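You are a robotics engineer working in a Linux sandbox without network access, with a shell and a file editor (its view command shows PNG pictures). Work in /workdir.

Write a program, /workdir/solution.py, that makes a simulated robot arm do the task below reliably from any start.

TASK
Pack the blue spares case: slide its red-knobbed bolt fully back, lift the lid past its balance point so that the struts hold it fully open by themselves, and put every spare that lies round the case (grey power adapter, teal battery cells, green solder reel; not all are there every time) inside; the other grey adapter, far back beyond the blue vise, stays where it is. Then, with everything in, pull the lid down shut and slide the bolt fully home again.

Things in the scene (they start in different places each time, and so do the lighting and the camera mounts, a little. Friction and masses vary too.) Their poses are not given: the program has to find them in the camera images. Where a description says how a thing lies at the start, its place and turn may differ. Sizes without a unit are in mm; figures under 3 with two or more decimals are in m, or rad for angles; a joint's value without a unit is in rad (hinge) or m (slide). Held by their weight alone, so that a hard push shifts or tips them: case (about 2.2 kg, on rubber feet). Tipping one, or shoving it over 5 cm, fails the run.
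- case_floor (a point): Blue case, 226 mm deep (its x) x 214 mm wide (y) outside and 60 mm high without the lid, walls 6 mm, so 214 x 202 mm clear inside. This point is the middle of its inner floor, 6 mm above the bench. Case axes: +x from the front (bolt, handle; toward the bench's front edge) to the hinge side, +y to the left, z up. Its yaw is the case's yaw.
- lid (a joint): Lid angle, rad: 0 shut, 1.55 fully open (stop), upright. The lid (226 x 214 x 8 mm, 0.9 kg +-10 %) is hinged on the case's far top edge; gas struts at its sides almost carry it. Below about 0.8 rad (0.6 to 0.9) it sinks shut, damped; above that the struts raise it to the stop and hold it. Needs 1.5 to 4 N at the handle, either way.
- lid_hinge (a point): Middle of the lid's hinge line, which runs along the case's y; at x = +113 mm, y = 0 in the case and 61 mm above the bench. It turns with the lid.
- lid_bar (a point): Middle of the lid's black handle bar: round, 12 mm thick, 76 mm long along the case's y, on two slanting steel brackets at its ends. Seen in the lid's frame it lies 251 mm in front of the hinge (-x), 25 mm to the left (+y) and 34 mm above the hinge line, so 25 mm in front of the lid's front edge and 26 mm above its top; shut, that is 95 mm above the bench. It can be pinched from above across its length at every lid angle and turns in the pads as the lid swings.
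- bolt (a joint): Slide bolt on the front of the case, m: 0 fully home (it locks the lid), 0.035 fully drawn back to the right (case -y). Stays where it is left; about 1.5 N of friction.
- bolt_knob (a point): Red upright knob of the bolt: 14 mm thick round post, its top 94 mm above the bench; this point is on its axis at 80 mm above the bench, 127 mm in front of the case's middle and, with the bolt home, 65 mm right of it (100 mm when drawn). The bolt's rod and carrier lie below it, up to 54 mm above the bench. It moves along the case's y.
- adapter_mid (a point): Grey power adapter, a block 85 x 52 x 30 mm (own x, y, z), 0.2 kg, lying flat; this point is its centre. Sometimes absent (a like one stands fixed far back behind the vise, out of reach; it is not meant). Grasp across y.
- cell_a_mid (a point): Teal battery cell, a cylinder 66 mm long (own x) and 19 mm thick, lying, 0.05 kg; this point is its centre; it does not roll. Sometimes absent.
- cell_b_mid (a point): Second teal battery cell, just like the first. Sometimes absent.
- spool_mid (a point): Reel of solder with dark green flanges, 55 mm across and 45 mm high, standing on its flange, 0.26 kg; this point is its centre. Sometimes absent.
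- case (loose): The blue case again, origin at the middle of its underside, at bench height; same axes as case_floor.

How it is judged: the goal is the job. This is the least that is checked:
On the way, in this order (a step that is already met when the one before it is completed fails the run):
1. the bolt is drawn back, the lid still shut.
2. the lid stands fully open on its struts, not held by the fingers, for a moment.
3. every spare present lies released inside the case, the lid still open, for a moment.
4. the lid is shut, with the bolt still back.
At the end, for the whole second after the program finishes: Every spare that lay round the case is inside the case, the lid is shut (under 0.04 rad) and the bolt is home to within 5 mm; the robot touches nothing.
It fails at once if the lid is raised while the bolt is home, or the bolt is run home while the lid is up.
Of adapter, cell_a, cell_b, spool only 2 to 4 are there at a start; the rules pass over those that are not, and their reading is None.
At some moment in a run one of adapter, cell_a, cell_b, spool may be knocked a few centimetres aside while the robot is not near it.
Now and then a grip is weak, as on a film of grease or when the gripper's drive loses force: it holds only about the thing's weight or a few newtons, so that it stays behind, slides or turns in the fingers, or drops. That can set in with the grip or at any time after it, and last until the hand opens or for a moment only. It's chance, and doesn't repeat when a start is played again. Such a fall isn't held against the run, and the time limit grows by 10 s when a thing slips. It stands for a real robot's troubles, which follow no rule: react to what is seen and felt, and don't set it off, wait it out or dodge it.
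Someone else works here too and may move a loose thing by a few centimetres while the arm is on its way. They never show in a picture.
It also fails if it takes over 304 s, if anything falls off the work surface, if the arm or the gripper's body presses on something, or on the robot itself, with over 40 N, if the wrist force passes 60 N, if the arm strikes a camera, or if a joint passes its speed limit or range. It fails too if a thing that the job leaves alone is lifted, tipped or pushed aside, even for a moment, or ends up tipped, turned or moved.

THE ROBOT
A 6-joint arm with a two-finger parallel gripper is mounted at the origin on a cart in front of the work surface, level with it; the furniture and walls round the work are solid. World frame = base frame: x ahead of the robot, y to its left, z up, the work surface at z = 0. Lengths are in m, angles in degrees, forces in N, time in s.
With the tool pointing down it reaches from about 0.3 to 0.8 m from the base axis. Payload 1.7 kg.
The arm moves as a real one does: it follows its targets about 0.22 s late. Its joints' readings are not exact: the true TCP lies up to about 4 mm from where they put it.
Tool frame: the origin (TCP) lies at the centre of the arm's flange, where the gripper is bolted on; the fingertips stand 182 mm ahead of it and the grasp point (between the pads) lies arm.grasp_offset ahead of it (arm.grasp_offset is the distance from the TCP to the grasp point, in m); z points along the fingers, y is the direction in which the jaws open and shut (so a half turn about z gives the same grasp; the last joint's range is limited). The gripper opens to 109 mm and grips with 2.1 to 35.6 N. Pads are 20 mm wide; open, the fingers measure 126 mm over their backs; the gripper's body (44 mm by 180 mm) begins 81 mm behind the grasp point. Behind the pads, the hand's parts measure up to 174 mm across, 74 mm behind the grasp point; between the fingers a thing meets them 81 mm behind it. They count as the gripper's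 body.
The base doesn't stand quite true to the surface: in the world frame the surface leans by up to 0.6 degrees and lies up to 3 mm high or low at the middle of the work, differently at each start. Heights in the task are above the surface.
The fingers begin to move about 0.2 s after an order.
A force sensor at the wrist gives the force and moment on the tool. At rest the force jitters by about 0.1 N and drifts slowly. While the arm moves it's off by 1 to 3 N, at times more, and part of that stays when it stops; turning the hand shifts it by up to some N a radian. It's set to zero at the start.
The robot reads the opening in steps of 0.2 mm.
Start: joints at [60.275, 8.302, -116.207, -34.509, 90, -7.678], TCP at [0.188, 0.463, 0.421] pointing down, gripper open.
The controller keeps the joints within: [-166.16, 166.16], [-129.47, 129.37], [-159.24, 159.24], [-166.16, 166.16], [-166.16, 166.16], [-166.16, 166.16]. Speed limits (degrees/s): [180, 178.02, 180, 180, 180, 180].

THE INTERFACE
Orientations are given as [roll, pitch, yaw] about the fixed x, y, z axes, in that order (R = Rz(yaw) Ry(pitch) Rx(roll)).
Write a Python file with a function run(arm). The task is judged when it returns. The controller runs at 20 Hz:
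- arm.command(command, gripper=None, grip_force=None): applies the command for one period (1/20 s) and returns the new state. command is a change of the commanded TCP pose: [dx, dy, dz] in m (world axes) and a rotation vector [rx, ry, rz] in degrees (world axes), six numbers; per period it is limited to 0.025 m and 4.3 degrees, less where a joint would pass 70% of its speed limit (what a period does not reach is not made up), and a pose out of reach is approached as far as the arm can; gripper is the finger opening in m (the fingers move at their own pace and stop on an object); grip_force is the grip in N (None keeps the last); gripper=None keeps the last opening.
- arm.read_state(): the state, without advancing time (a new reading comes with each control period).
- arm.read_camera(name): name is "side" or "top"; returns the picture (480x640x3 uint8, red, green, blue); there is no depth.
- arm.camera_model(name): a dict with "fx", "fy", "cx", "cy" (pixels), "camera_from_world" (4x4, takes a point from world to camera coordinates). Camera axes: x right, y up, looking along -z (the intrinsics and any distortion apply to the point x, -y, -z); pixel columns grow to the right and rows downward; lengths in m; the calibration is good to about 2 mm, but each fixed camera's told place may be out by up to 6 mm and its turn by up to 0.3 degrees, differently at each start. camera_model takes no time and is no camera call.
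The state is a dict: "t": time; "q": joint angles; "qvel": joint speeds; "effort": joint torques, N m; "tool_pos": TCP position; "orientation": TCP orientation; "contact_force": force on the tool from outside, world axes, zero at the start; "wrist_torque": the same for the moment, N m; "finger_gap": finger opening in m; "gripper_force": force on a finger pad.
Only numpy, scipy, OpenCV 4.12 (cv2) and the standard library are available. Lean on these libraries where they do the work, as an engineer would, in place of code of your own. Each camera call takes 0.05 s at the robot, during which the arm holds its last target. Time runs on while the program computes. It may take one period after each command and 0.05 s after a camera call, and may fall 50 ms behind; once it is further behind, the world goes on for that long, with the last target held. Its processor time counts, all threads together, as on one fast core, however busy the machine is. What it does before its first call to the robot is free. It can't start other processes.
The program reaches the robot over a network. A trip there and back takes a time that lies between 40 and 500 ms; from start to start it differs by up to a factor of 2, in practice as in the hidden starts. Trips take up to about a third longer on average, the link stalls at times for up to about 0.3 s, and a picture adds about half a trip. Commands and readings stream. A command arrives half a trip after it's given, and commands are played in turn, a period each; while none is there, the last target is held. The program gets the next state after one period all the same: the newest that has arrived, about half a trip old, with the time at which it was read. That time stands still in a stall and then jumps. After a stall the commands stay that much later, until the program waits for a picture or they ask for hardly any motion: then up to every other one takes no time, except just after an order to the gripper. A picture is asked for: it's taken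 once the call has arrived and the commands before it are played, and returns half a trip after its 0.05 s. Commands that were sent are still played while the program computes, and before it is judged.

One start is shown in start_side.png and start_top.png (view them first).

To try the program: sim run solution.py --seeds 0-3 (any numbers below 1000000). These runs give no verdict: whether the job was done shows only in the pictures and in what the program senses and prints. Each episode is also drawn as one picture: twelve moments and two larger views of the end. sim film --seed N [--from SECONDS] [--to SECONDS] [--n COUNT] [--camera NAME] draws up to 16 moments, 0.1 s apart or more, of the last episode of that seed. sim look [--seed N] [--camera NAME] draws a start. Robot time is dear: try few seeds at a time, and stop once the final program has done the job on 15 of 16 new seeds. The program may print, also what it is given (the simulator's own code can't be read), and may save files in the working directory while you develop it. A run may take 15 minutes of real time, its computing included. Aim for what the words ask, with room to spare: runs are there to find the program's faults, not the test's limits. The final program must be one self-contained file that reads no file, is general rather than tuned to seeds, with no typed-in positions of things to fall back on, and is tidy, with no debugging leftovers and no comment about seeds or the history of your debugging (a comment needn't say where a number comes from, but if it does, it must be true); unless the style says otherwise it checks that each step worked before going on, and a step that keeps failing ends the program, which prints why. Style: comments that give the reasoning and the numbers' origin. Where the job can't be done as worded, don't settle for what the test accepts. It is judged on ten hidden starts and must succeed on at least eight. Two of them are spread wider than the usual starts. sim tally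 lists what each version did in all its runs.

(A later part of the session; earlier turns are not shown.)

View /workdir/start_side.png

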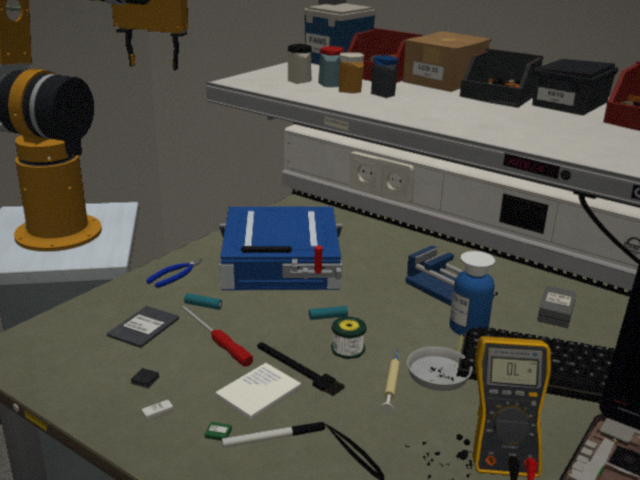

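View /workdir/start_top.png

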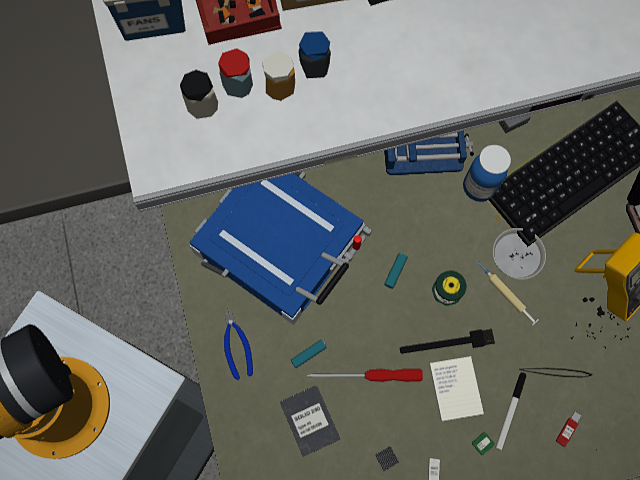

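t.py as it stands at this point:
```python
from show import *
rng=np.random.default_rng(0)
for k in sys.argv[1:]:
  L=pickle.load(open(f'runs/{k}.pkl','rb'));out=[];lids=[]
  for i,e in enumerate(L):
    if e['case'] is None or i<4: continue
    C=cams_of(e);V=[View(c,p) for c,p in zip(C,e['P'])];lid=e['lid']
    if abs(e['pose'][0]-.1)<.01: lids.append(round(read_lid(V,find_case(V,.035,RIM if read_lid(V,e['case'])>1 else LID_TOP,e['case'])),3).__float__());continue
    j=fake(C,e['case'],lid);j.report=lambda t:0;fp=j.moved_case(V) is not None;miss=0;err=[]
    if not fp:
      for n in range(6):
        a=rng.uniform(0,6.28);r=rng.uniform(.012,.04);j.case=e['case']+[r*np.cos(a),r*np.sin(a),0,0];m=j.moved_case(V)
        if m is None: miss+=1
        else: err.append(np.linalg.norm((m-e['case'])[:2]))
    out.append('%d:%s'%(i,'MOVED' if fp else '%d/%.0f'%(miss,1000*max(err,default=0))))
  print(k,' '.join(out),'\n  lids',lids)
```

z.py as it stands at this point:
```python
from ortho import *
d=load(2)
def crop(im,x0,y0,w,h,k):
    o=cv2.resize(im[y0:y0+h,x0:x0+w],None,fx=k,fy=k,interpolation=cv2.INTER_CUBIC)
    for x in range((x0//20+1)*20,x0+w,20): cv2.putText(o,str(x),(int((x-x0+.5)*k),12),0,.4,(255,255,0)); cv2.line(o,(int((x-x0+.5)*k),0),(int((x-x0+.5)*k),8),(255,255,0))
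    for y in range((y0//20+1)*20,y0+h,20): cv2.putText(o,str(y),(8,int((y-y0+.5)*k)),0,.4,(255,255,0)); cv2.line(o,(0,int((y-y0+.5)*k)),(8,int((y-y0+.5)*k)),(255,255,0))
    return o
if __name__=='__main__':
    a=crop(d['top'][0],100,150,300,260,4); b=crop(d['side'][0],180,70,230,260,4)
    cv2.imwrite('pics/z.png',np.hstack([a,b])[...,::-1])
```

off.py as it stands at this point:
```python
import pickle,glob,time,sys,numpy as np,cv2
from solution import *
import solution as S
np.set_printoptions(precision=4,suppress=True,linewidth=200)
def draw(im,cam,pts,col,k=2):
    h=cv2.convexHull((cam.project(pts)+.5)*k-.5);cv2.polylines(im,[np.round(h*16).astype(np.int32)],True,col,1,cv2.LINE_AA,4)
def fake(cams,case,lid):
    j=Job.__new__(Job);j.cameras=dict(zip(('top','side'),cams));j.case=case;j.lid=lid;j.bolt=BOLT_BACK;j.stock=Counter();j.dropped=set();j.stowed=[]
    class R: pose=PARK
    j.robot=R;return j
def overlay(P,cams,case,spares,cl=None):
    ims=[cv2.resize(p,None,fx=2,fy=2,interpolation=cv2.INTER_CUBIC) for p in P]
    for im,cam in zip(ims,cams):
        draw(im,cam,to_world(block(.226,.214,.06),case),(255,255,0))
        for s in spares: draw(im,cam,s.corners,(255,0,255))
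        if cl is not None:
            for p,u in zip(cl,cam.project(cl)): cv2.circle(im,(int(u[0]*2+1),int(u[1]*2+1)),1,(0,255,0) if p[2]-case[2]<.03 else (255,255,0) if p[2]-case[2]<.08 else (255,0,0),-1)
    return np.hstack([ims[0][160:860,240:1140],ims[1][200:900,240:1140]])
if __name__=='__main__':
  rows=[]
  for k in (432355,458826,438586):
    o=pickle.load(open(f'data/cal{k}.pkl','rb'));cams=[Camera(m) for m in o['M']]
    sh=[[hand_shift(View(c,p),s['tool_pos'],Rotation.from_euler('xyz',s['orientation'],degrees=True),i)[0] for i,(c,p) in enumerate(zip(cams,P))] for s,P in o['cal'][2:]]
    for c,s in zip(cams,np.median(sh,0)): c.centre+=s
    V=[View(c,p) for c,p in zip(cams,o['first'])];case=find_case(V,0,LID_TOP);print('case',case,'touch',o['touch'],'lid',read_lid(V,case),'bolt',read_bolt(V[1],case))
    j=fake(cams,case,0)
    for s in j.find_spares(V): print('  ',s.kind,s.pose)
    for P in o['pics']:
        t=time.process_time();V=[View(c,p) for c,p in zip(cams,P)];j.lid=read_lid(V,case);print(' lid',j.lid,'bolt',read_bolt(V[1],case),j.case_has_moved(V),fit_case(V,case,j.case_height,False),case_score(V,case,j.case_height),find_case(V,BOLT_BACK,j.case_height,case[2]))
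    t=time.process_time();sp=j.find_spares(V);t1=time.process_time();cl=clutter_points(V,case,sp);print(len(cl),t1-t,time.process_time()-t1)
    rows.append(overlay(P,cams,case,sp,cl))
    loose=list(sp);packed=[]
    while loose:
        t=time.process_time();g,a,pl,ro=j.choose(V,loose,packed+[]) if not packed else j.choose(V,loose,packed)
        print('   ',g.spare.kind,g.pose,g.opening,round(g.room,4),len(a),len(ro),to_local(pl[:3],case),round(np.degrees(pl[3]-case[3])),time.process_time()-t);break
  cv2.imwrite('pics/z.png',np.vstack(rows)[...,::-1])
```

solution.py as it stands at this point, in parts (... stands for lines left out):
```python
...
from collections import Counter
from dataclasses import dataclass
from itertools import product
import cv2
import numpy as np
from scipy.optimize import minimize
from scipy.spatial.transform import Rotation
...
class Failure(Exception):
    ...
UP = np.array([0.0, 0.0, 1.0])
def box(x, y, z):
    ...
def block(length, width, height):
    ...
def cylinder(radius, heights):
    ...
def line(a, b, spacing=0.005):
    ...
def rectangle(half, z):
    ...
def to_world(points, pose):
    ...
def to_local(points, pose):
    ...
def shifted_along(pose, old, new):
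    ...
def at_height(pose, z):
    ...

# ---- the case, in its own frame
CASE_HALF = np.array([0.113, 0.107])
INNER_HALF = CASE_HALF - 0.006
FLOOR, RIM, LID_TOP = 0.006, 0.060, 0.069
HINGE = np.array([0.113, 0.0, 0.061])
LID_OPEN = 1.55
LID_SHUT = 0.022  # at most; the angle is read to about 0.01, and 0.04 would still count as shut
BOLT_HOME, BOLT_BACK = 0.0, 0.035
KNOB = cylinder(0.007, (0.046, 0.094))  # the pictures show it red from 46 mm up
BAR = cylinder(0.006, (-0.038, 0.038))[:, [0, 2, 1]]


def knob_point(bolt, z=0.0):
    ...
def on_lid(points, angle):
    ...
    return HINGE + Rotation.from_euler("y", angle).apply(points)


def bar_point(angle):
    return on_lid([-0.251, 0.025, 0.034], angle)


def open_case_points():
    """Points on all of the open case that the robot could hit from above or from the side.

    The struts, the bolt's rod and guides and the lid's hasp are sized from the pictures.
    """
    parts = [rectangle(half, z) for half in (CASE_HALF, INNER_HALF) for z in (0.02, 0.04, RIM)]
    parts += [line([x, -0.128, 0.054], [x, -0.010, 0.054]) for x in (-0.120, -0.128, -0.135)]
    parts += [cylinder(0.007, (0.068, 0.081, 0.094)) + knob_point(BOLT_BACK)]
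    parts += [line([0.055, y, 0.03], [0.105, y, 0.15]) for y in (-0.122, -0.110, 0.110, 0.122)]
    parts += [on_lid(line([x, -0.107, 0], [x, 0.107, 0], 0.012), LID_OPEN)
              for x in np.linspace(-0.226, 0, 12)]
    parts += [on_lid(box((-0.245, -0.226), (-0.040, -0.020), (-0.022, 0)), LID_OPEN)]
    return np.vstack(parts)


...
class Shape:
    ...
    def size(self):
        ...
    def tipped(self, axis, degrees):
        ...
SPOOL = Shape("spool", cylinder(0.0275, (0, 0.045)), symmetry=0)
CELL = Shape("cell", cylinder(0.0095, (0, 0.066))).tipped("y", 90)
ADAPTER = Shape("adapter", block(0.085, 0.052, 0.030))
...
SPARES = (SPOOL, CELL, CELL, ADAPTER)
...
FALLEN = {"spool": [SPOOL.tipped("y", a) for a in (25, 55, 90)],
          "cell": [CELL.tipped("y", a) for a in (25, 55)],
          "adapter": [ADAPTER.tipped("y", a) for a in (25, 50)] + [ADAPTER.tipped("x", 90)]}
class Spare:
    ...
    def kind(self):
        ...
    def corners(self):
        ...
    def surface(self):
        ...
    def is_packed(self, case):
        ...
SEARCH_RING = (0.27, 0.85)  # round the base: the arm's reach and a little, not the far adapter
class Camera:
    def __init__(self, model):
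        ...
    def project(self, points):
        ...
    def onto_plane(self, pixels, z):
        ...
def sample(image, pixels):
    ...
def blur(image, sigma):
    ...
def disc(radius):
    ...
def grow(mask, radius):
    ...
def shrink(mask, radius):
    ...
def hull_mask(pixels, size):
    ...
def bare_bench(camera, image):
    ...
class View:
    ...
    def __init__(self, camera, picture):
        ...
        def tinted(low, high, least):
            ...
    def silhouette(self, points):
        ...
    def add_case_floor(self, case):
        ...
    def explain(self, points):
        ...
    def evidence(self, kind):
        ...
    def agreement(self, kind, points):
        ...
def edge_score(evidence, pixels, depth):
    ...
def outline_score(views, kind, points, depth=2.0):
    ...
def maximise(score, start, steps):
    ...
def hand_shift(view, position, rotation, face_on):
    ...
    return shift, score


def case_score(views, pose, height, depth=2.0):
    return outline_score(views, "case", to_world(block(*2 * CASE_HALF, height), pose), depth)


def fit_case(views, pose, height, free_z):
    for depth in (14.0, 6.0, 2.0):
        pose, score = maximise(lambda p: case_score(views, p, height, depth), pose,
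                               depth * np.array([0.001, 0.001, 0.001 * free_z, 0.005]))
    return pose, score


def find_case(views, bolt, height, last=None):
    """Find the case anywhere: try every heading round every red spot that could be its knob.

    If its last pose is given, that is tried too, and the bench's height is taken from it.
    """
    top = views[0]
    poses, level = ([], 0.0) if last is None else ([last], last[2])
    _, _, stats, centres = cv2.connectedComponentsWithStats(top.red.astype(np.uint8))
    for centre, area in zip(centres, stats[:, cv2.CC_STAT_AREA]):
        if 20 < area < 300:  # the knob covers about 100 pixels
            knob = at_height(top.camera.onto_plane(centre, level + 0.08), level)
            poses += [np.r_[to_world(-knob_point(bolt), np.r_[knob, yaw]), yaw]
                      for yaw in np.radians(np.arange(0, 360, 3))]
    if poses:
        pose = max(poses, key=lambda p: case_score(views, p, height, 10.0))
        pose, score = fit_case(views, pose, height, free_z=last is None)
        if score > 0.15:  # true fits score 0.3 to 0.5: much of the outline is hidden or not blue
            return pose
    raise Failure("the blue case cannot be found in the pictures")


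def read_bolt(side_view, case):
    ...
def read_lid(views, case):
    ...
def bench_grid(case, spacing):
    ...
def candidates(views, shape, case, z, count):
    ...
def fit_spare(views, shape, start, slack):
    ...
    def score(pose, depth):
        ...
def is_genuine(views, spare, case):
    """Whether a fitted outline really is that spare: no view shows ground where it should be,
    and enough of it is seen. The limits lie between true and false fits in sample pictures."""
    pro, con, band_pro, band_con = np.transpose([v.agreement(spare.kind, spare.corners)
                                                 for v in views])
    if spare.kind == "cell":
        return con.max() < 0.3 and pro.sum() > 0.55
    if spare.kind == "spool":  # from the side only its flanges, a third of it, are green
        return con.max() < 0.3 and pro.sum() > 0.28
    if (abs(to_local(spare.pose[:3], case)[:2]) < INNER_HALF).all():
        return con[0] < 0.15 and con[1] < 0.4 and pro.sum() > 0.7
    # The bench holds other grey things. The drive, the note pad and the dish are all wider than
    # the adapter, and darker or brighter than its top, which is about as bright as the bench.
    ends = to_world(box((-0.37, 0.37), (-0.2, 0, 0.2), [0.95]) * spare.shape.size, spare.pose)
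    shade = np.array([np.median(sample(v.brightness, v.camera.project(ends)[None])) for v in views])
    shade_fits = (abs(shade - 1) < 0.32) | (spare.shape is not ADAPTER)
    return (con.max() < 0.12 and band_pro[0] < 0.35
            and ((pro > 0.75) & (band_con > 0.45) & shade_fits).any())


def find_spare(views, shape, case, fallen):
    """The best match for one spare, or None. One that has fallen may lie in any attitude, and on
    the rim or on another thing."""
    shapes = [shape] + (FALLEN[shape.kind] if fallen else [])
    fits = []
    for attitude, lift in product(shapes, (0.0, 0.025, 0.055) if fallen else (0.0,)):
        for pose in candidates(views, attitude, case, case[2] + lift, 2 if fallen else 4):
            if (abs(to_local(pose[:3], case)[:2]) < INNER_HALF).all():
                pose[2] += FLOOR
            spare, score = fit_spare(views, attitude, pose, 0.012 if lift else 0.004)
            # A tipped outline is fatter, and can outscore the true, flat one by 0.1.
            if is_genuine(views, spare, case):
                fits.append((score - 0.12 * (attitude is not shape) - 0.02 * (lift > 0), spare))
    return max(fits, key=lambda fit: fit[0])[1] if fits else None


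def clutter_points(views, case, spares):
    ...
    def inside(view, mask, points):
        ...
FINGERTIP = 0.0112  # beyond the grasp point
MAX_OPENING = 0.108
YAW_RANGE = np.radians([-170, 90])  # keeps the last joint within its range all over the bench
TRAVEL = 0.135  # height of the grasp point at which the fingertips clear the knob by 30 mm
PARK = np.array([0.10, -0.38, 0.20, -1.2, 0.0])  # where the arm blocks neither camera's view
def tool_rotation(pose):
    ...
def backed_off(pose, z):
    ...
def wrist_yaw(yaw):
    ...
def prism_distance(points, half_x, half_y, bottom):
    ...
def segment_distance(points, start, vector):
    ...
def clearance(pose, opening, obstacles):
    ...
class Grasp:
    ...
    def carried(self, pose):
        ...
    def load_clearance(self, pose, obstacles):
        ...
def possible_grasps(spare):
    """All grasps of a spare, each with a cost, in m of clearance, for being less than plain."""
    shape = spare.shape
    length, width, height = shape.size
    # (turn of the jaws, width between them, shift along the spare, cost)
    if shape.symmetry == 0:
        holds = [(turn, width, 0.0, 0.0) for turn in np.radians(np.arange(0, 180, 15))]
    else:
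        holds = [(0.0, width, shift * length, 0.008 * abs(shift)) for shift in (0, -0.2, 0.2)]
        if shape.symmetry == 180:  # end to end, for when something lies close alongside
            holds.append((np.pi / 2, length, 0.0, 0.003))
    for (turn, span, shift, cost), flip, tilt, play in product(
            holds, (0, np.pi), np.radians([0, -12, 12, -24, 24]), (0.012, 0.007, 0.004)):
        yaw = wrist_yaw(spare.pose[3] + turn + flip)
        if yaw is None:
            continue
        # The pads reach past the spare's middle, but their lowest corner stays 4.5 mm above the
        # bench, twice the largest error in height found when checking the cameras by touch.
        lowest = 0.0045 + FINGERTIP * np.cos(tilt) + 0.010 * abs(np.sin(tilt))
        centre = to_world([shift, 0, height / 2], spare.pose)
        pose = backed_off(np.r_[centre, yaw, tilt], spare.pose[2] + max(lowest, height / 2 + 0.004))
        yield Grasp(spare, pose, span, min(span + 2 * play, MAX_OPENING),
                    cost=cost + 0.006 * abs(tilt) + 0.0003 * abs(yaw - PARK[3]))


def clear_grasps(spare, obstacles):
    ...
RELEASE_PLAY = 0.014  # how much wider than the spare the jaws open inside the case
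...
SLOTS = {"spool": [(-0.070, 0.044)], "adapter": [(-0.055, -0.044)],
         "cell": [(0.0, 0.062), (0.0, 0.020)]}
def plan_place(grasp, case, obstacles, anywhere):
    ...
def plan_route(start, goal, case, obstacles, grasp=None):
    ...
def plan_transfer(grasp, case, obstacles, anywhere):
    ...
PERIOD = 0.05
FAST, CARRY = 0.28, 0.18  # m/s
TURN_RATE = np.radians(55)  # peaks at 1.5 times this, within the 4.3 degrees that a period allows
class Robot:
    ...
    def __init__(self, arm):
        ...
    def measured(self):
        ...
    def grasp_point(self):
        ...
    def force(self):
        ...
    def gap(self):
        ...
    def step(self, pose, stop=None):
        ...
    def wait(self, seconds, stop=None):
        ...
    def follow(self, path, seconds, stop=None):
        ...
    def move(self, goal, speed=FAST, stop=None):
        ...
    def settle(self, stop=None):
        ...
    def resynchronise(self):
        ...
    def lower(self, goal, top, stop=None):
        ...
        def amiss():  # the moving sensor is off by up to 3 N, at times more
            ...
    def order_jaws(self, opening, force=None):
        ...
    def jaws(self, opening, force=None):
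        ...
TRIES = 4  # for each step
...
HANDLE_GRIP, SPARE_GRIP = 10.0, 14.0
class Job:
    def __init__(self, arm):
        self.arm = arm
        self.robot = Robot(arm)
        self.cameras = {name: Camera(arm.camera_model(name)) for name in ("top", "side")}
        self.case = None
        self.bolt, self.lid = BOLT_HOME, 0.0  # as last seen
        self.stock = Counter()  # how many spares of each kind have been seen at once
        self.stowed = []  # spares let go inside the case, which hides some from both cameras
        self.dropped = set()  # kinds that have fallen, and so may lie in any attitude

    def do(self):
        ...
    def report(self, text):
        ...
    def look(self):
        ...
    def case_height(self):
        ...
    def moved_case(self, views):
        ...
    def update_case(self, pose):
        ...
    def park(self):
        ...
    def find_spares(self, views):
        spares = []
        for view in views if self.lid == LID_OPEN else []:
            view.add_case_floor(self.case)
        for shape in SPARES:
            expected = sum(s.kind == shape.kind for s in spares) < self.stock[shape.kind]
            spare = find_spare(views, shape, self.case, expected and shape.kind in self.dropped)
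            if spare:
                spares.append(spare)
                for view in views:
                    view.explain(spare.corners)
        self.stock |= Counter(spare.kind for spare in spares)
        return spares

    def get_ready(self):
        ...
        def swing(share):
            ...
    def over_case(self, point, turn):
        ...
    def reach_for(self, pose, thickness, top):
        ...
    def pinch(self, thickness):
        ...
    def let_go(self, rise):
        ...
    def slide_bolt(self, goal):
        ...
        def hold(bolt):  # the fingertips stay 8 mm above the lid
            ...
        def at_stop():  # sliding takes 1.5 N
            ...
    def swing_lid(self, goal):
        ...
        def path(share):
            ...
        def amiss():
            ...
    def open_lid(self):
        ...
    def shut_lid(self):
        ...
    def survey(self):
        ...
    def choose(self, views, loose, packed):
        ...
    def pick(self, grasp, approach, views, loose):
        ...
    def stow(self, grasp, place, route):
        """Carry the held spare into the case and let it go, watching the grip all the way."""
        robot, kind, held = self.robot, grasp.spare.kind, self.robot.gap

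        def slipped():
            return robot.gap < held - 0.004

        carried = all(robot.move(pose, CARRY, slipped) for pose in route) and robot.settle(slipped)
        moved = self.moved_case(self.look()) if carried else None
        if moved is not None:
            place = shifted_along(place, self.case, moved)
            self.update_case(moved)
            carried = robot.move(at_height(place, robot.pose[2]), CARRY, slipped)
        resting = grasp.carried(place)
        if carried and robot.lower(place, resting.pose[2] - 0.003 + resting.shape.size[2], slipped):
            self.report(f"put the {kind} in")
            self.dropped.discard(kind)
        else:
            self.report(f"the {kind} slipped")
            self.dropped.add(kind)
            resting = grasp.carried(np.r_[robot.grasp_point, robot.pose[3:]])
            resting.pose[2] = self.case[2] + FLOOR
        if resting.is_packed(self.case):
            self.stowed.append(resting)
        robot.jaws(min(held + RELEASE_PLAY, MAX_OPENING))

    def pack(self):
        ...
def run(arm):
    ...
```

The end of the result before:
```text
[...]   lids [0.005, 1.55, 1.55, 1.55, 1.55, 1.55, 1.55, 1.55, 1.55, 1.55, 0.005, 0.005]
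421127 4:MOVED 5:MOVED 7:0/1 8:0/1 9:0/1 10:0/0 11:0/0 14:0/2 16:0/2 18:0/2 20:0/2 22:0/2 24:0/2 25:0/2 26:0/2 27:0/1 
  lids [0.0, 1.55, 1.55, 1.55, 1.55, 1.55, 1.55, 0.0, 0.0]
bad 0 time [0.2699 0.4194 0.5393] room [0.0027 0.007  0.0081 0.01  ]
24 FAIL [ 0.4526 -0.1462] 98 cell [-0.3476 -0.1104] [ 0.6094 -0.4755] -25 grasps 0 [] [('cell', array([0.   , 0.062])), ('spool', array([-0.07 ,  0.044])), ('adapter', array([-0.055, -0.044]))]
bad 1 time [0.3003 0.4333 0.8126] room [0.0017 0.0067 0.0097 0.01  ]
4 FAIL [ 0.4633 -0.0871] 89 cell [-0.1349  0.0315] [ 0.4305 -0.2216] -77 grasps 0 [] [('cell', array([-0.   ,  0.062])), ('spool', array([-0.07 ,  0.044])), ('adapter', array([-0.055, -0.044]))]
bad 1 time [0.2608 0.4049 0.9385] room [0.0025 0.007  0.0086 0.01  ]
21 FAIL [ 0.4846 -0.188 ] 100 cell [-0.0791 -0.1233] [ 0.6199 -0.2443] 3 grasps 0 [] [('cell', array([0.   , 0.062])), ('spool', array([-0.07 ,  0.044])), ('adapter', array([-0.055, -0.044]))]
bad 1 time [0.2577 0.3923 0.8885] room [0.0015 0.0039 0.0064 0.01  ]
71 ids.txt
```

```bash
cd /workdir; head -5 ids.txt; sort -u ids.txt | wc -l; ls data/g*.pkl | wc -l; sim tally | tail -20; python3 - <<'E'
s=open('solution.py').read()
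def rep(a,b):
    global s
    assert s.count(a)==1,a
    s=s.replace(a,b)
a=s.index("    # (turn of the jaws, width between them");b=s.index("    for (turn, span, shift, cost), flip")
s=s[:a]+'''    # (turn of the jaws, width between them, shift from the spare's middle, cost)
    if shape.symmetry == 0:
        holds = [(turn, width, (0, 0), 0.0) for turn in np.radians(np.arange(0, 180, 15))]
    else:
        holds = [(0.0, width, (share * length, 0), 0.008 * abs(share))
                 for share in (0, -0.2, 0.2, -0.35, 0.35)]
        if shape.symmetry == 180:  # end to end, for when something lies close alongside
            holds += [(np.pi / 2, length, (0, share * width), 0.003 + 0.008 * abs(share))
                      for share in (0, -0.3, 0.3)]
'''+s[b:]
rep("to_world([shift, 0, height / 2], spare.pose)","to_world([*shift, height / 2], spare.pose)")
a=s.index("def fit_case(");b=s.index("def find_case(")
s=s[:a]+'''def fit_case(views, start, height, free_z):
    """Fit the case's outline. A coarse pass catches a shift of some cm, but can also go astray."""
    fits = []
    for depths in ((6.0, 2.0), (14.0, 6.0, 2.0)):
        pose = start
        for depth in depths:
            pose, score = maximise(lambda p: case_score(views, p, height, depth), pose,
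                                   depth * np.array([0.001, 0.001, 0.001 * free_z, 0.005]))
        fits.append((pose, score))
    return max(fits, key=lambda fit: fit[1])


'''+s[b:]
open('solution.py','w').write(s)
E
cat > t.py <<'E'
from off import *
F=sorted(glob.glob('data/g*.pkl'))+sorted(glob.glob('data/s?*.pkl'));tiles=[]
for f in F:
    d=pickle.load(open(f,'rb'));cams=[Camera(d[c+'_m']) for c in('top','side')];P=[d[c][0] for c in('top','side')]
    V=[View(c,p) for c,p in zip(cams,P)];case=find_case(V,0,LID_TOP);s0=case_score(V,case,LID_TOP)
    def sc(p):
        c0=cams[1].centre.copy();cams[1].centre=c0+[p[4],0];r=case_score(V,p[:4],LID_TOP,3)+.3*outline_score(V,'knob',to_world(KNOB+knob_point(0),p[:4]),3);cams[1].centre=c0;return r
    p,_=maximise(sc,np.r_[case,0],[.003,.003,.003,.01,2]);p,_=maximise(sc,p,[.002,.002,.002,.01,2]);cams[1].centre+=[p[4],0];case=find_case(V,0,LID_TOP)
    j=fake(cams,case,0);sp=j.find_spares(V);V=[View(c,p) for c,p in zip(cams,P)];x=''
    for s in sp:
        if s.kind=='adapter':
            ends = to_world(box((-0.37, 0.37), (-0.2, 0, 0.2), [0.95]) * s.shape.size, s.pose)
            x=np.round([v.agreement('adapter',s.corners) for v in V],2).ravel(),np.round([np.median(sample(v.brightness, v.camera.project(ends)[None])) for v in V],2)
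    print(f[5:-4],case[:2].round(3),round(np.degrees(case[3])),round(s0,2),'lid %.3f bolt %.4f'%(read_lid(V,case),read_bolt(V[1],case)),''.join(s.kind[0] for s in sp),*x)
    im=P[0].copy()
    for s in sp: draw(im,cams[0],s.corners,(255,0,255),1)
    if f[5]=='g': tiles.append(im[130:420,230:560])
tiles+=[tiles[0]*0]*(-len(tiles)%6)
cv2.imwrite('pics/z.png',np.vstack([np.hstack(tiles[i:i+6]) for i in range(0,len(tiles),6)])[...,::-1])
E
export OMP_NUM_THREADS=1 OPENBLAS_NUM_THREADS=1; for s in 6 7 8; do python3 stress.py $s 25 0.004 > st$s.txt & done; python3 t.py; wait; cat st[6-8].txt | cut -c1-250 | grep -v '^\[(('
```

View /workdir/pics/z.png

```text
438337
--
439748
--
434786
37
36
version 1, grab.py: 48 runs, on seeds 0-11,100-135; peak wrist force 0 N, highest fall 0 mm
version 2, probe.py: 1 runs, on seeds 2; peak wrist force 1 N, highest fall 0 mm
version 3, cal_run.py: 3 runs, on seeds 1,6,11; peak wrist force 60 N, highest fall 0 mm
version 4, cal_run.py: 3 runs, on seeds 4,6,11; peak wrist force 72 N, highest fall 0 mm
version 5, cal_run.py: 3 runs, on seeds 4,6,11; peak wrist force 28 N, highest fall 0 mm
version 6, dev.py: 3 runs, on seeds 2,8,11; peak wrist force 23 N, highest fall 1 mm
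version 7, dev.py: 3 runs, on seeds 4,7,9; peak wrist force 18 N, highest fall 75 mm
The program as it stands hasn't run.
g409604 [ 0.499 -0.118] 83 0.38 lid 0.000 bolt 0.0010 sa [0.96 0.   0.   0.98 0.96 0.   0.01 0.7 ] [0.94 0.95]
g422398 [ 0.503 -0.164] 89 0.42 lid 0.000 bolt 0.0005 ca [0.97 0.   0.   0.98 0.97 0.   0.1  0.87] [0.94 0.95]
g423006 [ 0.468 -0.109] 86 0.28 lid 0.005 bolt 0.0010 scca [0.97 0.   0.   0.98 0.97 0.   0.07 0.67] [0.95 0.94]
g426712 [ 0.426 -0.182] 91 0.49 lid 0.005 bolt -0.0000 sca [0.95 0.   0.   1.   0.95 0.   0.   1.  ] [0.93 0.95]
g428120 [ 0.472 -0.13 ] 96 0.39 lid 0.010 bolt -0.0000 scca [0.96 0.   0.   0.99 0.95 0.   0.02 0.72] [0.94 0.96]
g428460 [ 0.454 -0.12 ] 83 0.38 lid 0.000 bolt 0.0005 scca [0.97 0.   0.   0.99 0.97 0.   0.   0.87] [0.94 0.95]
g429585 [ 0.472 -0.11 ] 90 0.4 lid -0.005 bolt 0.0010 sc
g430067 [ 0.469 -0.128] 89 0.42 lid -0.005 bolt -0.0000 cca [0.96 0.   0.   1.   0.95 0.   0.   0.99] [0.92 0.93]
g432947 [ 0.491 -0.114] 85 0.3 lid 0.000 bolt 0.0020 scca [0.96 0.   0.   0.99 0.96 0.   0.   0.99] [0.94 0.94]
g434786 [ 0.453 -0.124] 87 0.31 lid -0.010 bolt 0.0020 scca [0.98 0.   0.   0.99 0.95 0.   0.   0.99] [0.98 0.96]
g436421 [ 0.467 -0.101] 97 0.36 lid 0.010 bolt -0.0000 scca [0.97 0.   0.   0.99 0.95 0.   0.   0.97] [0.94 0.95]
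g436528 [ 0.513 -0.15 ] 86 0.4 lid -0.005 bolt 0.0005 sca [0.96 0.   0.   0.98 0.97 0.   0.   0.99] [0.93 0.94]
g438337 [ 0.457 -0.131] 91 0.43 lid 0.000 bolt 0.0005 scca [0.95 0.   0.   0.99 0.94 0.01 0.   1.  ] [0.95 0.95]
g439147 [ 0.464 -0.201] 88 0.44 lid 0.005 bolt 0.0010 sa [0.95 0.   0.03 0.91 0.95 0.   0.01 0.66] [0.98 0.96]
g439748 [ 0.481 -0.154] 84 0.39 lid 0.000 bolt 0.0015 scca [0.97 0.   0.   0.99 0.94 0.   0.08 0.61] [0.95 0.95]
g441675 [ 0.505 -0.186] 96 0.48 lid 0.000 bolt 0.0010 sca [0.96 0.   0.   0.98 0.96 0.   0.   0.98] [0.95 0.98]
g441985 [ 0.479 -0.178] 98 0.4 lid 0.010 bolt 0.0005 ca [0.96 0.   0.   0.99 0.95 0.   0.07 0.72] [0.93 0.96]
g445354 [ 0.474 -0.146] 93 0.41 lid 0.005 bolt 0.0005 sc
g445489 [ 0.509 -0.185] 95 0.45 lid 0.005 bolt 0.0010 sca [0.97 0.   0.   0.98 0.98 0.   0.05 0.81] [0.94 0.95]
g445842 [ 0.493 -0.118] 95 0.33 lid 0.005 bolt 0.0005 scca [0.96 0.   0.   0.99 0.96 0.   0.   0.99] [0.95 0.96]
g446088 [ 0.49  -0.196] 92 0.39 lid 0.005 bolt 0.0010 sca [0.88 0.07 0.31 0.42 0.83 0.12 0.29 0.6 ] [1.34 1.24]
g446153 [ 0.438 -0.158] 92 0.38 lid 0.000 bolt 0.0005 scca [0.56 0.   0.   0.51 0.97 0.   0.   0.98] [0.96 0.95]
g447601 [ 0.459 -0.146] 83 0.42 lid 0.010 bolt -0.0005 scca [0.96 0.   0.   0.99 0.94 0.   0.08 0.9 ] [0.94 0.95]
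g448633 [ 0.444 -0.173] 92 0.44 lid 0.010 bolt 0.0015 scca [0.96 0.   0.   0.99 0.93 0.01 0.02 0.79] [0.92 0.93]
g450080 [ 0.484 -0.149] 93 0.37 lid 0.010 bolt 0.0005 scca [0.95 0.   0.   0.99 0.94 0.   0.01 0.8 ] [0.94 0.95]
g450405 [ 0.471 -0.182] 97 0.37 lid 0.005 bolt 0.0005 sca [0.96 0.   0.   0.97 0.95 0.   0.01 0.76] [0.94 0.96]
g451152 [ 0.472 -0.13 ] 96 0.45 lid 0.005 bolt 0.0010 sca [0.96 0.   0.   1.   0.96 0.   0.   0.98] [0.95 0.94]
g451586 [ 0.519 -0.165] 84 0.33 lid 0.005 bolt 0.0020 cca [0.97 0.   0.   0.99 0.95 0.   0.   0.99] [0.91 0.95]
g452262 [ 0.458 -0.151] 89 0.36 lid -0.005 bolt 0.0010 ca [0.94 0.   0.   0.99 0.96 0.   0.07 0.81] [0.95 0.95]
g452812 [ 0.475 -0.111] 96 0.3 lid 0.015 bolt -0.0000 scca [0.96 0.   0.   0.99 0.95 0.   0.07 0.73] [0.93 0.95]
g454269 [ 0.463 -0.208] 91 0.41 lid -0.005 bolt 0.0010 sca [0.96 0.01 0.33 0.55 0.85 0.07 0.27 0.59] [1.44 1.21]
g457769 [ 0.511 -0.246] 86 0.43 lid 0.000 bolt -0.0005 sa [0.95 0.   0.   0.98 0.95 0.   0.   0.99] [0.95 0.95]
g460682 [ 0.472 -0.143] 97 0.45 lid 0.005 bolt -0.0000 scca [0.96 0.   0.   0.99 0.97 0.   0.01 0.93] [0.95 0.95]
g460858 [ 0.472 -0.105] 88 0.28 lid 0.000 bolt -0.0000 scca [0.95 0.   0.   1.   0.94 0.   0.07 0.91] [0.95 0.98]
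g460949 [ 0.454 -0.136] 89 0.43 lid 0.000 bolt -0.0010 sca [0.93 0.02 0.32 0.44 0.85 0.1  0.2  0.61] [1.48 1.14]
g461959 [ 0.519 -0.181] 82 0.37 lid 0.000 bolt 0.0015 sca [0.95 0.01 0.35 0.53 0.84 0.08 0.26 0.58] [1.45 1.18]
s0 [ 0.446 -0.145] 82 0.35 lid -0.005 bolt 0.0010 scca [0.96 0.01 0.33 0.54 0.83 0.08 0.25 0.6 ] [1.4 1.1]
s1 [ 0.492 -0.172] 87 0.34 lid 0.005 bolt 0.0005 sca [0.31 0.   0.07 0.35 0.55 0.03 0.11 0.49] [0.83 1.  ]
s10 [ 0.497 -0.133] 84 0.37 lid 0.005 bolt 0.0015 sa [0.95 0.   0.   1.   0.94 0.   0.09 0.73] [0.96 0.96]
s11 [ 0.451 -0.119] 83 0.3 lid 0.005 bolt 0.0005 scca [0.96 0.   0.   0.99 0.93 0.01 0.03 0.79] [0.93 0.94]
s2 [ 0.439 -0.143] 84 0.43 lid -0.005 bolt -0.0000 scca [0.98 0.   0.   0.99 0.96 0.   0.   1.  ] [0.94 0.97]
s3 [ 0.445 -0.141] 91 0.45 lid 0.000 bolt 0.0005 ca [0.97 0.   0.   0.99 0.94 0.   0.   1.  ] [0.96 0.94]
s4 [ 0.494 -0.131] 88 0.42 lid 0.005 bolt 0.0010 scca [0.97 0.   0.   0.99 0.96 0.   0.01 0.94] [0.94 0.95]
s5 [ 0.491 -0.136] 86 0.41 lid -0.005 bolt 0.0010 scca [0.96 0.   0.   0.99 0.95 0.   0.   0.99] [0.94 0.94]
s6 [ 0.433 -0.141] 88 0.36 lid 0.005 bolt 0.0015 cca [0.96 0.   0.   0.99 0.95 0.   0.   1.  ] [0.95 0.94]
s7 [ 0.477 -0.16 ] 95 0.47 lid 0.000 bolt 0.0005 sca [0.96 0.   0.   0.99 0.97 0.   0.01 0.89] [0.94 0.95]
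s8 [ 0.48  -0.103] 94 0.38 lid 0.005 bolt 0.0005 scca [0.97 0.   0.   0.99 0.96 0.   0.04 0.87] [0.95 0.96]
s9 [ 0.485 -0.11 ] 94 0.36 lid 0.000 bolt 0.0020 scca [0.97 0.   0.   0.99 0.95 0.   0.   1.  ] [0.94 0.95]
bad 0 time [0.4254 0.674  0.8948] room [0.0017 0.0061 0.0098 0.01  ]
bad 0 time [0.4429 0.7309 1.9315] room [0.0017 0.0048 0.0095 0.01  ]
21 FAIL [ 0.4846 -0.188 ] 100 cell [-0.0791 -0.1233] [ 0.6199 -0.2443] 3 grasps 6 (False, True) [('cell', array([0.   , 0.062])), ('spool', array([-0.07 ,  0.044])), ('adapter', array([-0.055, -0.044]))]
bad 1 time [0.4708 0.7219 0.9231] room [0.0027 0.0049 0.007  0.01  ]
```

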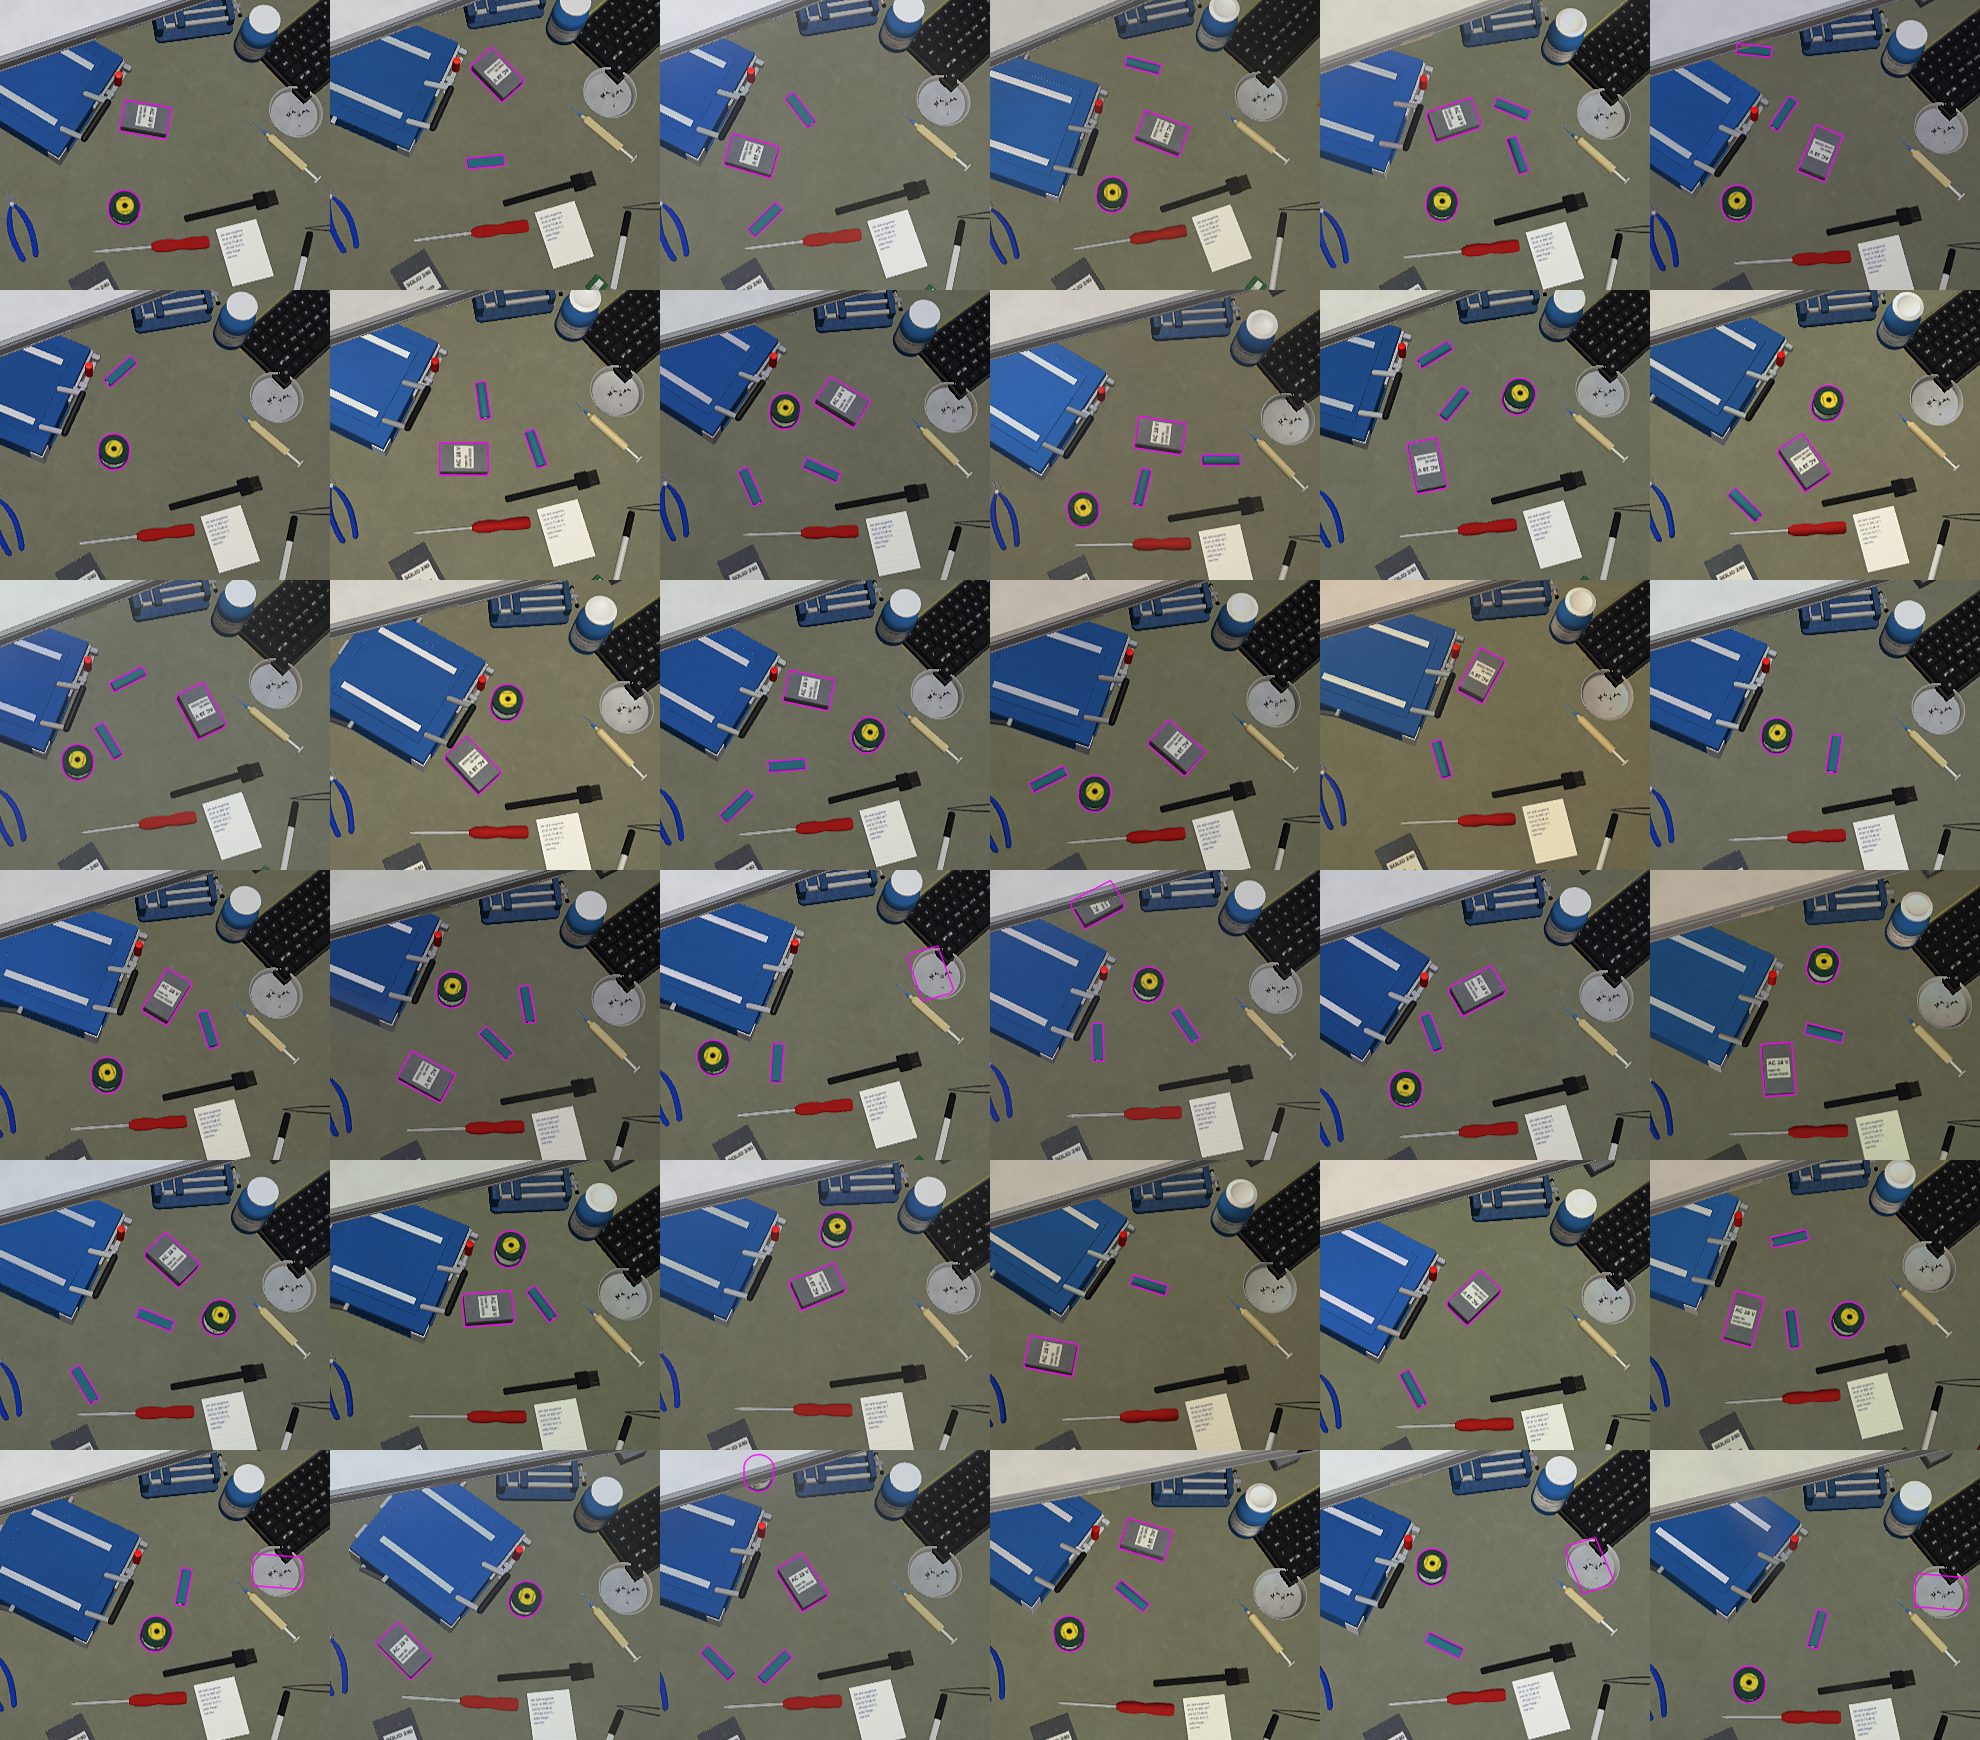

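```bash
cd /workdir; python3 - <<'E'
s=open('solution.py').read()
def rep(a,b):
    global s
    assert s.count(a)==1,a
    s=s.replace(a,b)
a=s.index("    if (abs(to_local(spare.pose[:3], case)[:2]) < INNER_HALF).all():\n        return con[0]");b=s.index("def find_spare(")
s=s[:a]+'''    if over_floor(spare.pose, case):  # the case holds nothing else that is grey
        return con[0] < 0.15 and con[1] < 0.4 and pro.sum() > 0.7
    # The bench does. The drive, the note pad and the dish are all wider than the adapter, and
    # darker (0.6) or brighter (over 1.3) than its top, which is 0.95 times as bright as the bench.
    best = 0 if pro[0] > 0.75 else 1  # the top view, unless something is in its way
    ends = to_world(box((-0.37, 0.37), (-0.2, 0, 0.2), [0.95]) * spare.shape.size, spare.pose)
    shade = np.median(sample(views[best].brightness, views[best].camera.project(ends)[None]))
    darkest = 0.78 if spare.shape is ADAPTER else 0.0  # a tipped one may show a shaded face
    return (con.max() < 0.12 and band_pro[0] < 0.25 and pro[best] > 0.75 and band_con[best] > 0.4
            and darkest < shade < 1.1)


'''+s[b:]
rep('''def open_case_points():''','''def over_floor(pose, case):
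    return bool((abs(to_local(pose[:3], case)[:2]) < INNER_HALF).all())


def open_case_points():''')
rep('''def find_spare(views, shape, case, fallen):
    """The best match for one spare, or None. One that has fallen may lie in any attitude, and on
    the rim or on another thing."""''','''def find_spare(views, shape, case, handled, fallen):
    """The best match for one spare, or None.

    Only one that the robot has handled can be inside the case. One that has fallen may lie in any
    attitude, and on the rim or on another thing.
    """''')
rep('''            if (abs(to_local(pose[:3], case)[:2]) < INNER_HALF).all():
                pose[2] += FLOOR
''','''            if over_floor(pose, case):
                if not handled:
                    continue
                pose[2] += FLOOR
''')
rep('''            spare = find_spare(views, shape, self.case, expected and shape.kind in self.dropped)
''','''            spare = find_spare(views, shape, self.case, handled=shape.kind in self.handled,
                               fallen=expected and shape.kind in self.dropped)
''')
rep('''        self.dropped = set()  #''','''        self.handled = set()  # kinds that have been picked up
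        self.dropped = set()  #''')
rep('''self.robot, grasp.spare.kind, self.robot.gap

''','''self.robot, grasp.spare.kind, self.robot.gap
        self.handled.add(kind)

''')
rep("LID_SHUT = 0.022","LID_SHUT = 0.027")
open('solution.py','w').write(s)
t=open('off.py').read().replace("j.stowed=[]","j.stowed=[];j.handled=set(FALLEN) if lid else set()");open('off.py','w').write(t)
t=open('t.py').read().replace("im=P[0].copy()","im=P[1].copy()").replace("draw(im,cams[0]","draw(im,cams[1]").replace("im[130:420,230:560]","im[170:400,160:490]").replace(",*x)",",x and x[1])");open('t.py','w').write(t)
E
python3 t.py | awk '{printf "%s %s | ", $1, $(NF>12?NF-2:NF)}'
```

View /workdir/pics/z.png

```text
g409604 sa | g422398 ca | g423006 scca | g426712 sca | g428120 scca | g428460 scca | g429585 sc | g430067 cca | g432947 scca | g434786 scca | g436421 scca | g436528 sca | g438337 scca | g439147 sa | g439748 scca | g441675 sca | g441985 ca | g445354 sc | g445489 sca | g445842 scca | g446088 sc | g446153 scca | g447601 scca | g448633 scca | g450080 scca | g450405 sca | g451152 sca | g451586 cca | g452262 ca | g452812 scca | g454269 sc | g457769 sa | g460682 scca | g460858 scca | g460949 sc | g461959 sc | s0 scc | s1 sc | s10 sa | s11 scca | s2 scca | s3 ca | s4 scca | s5 scca | s6 cca | s7 sca | s8 scca | s9 scca |
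```

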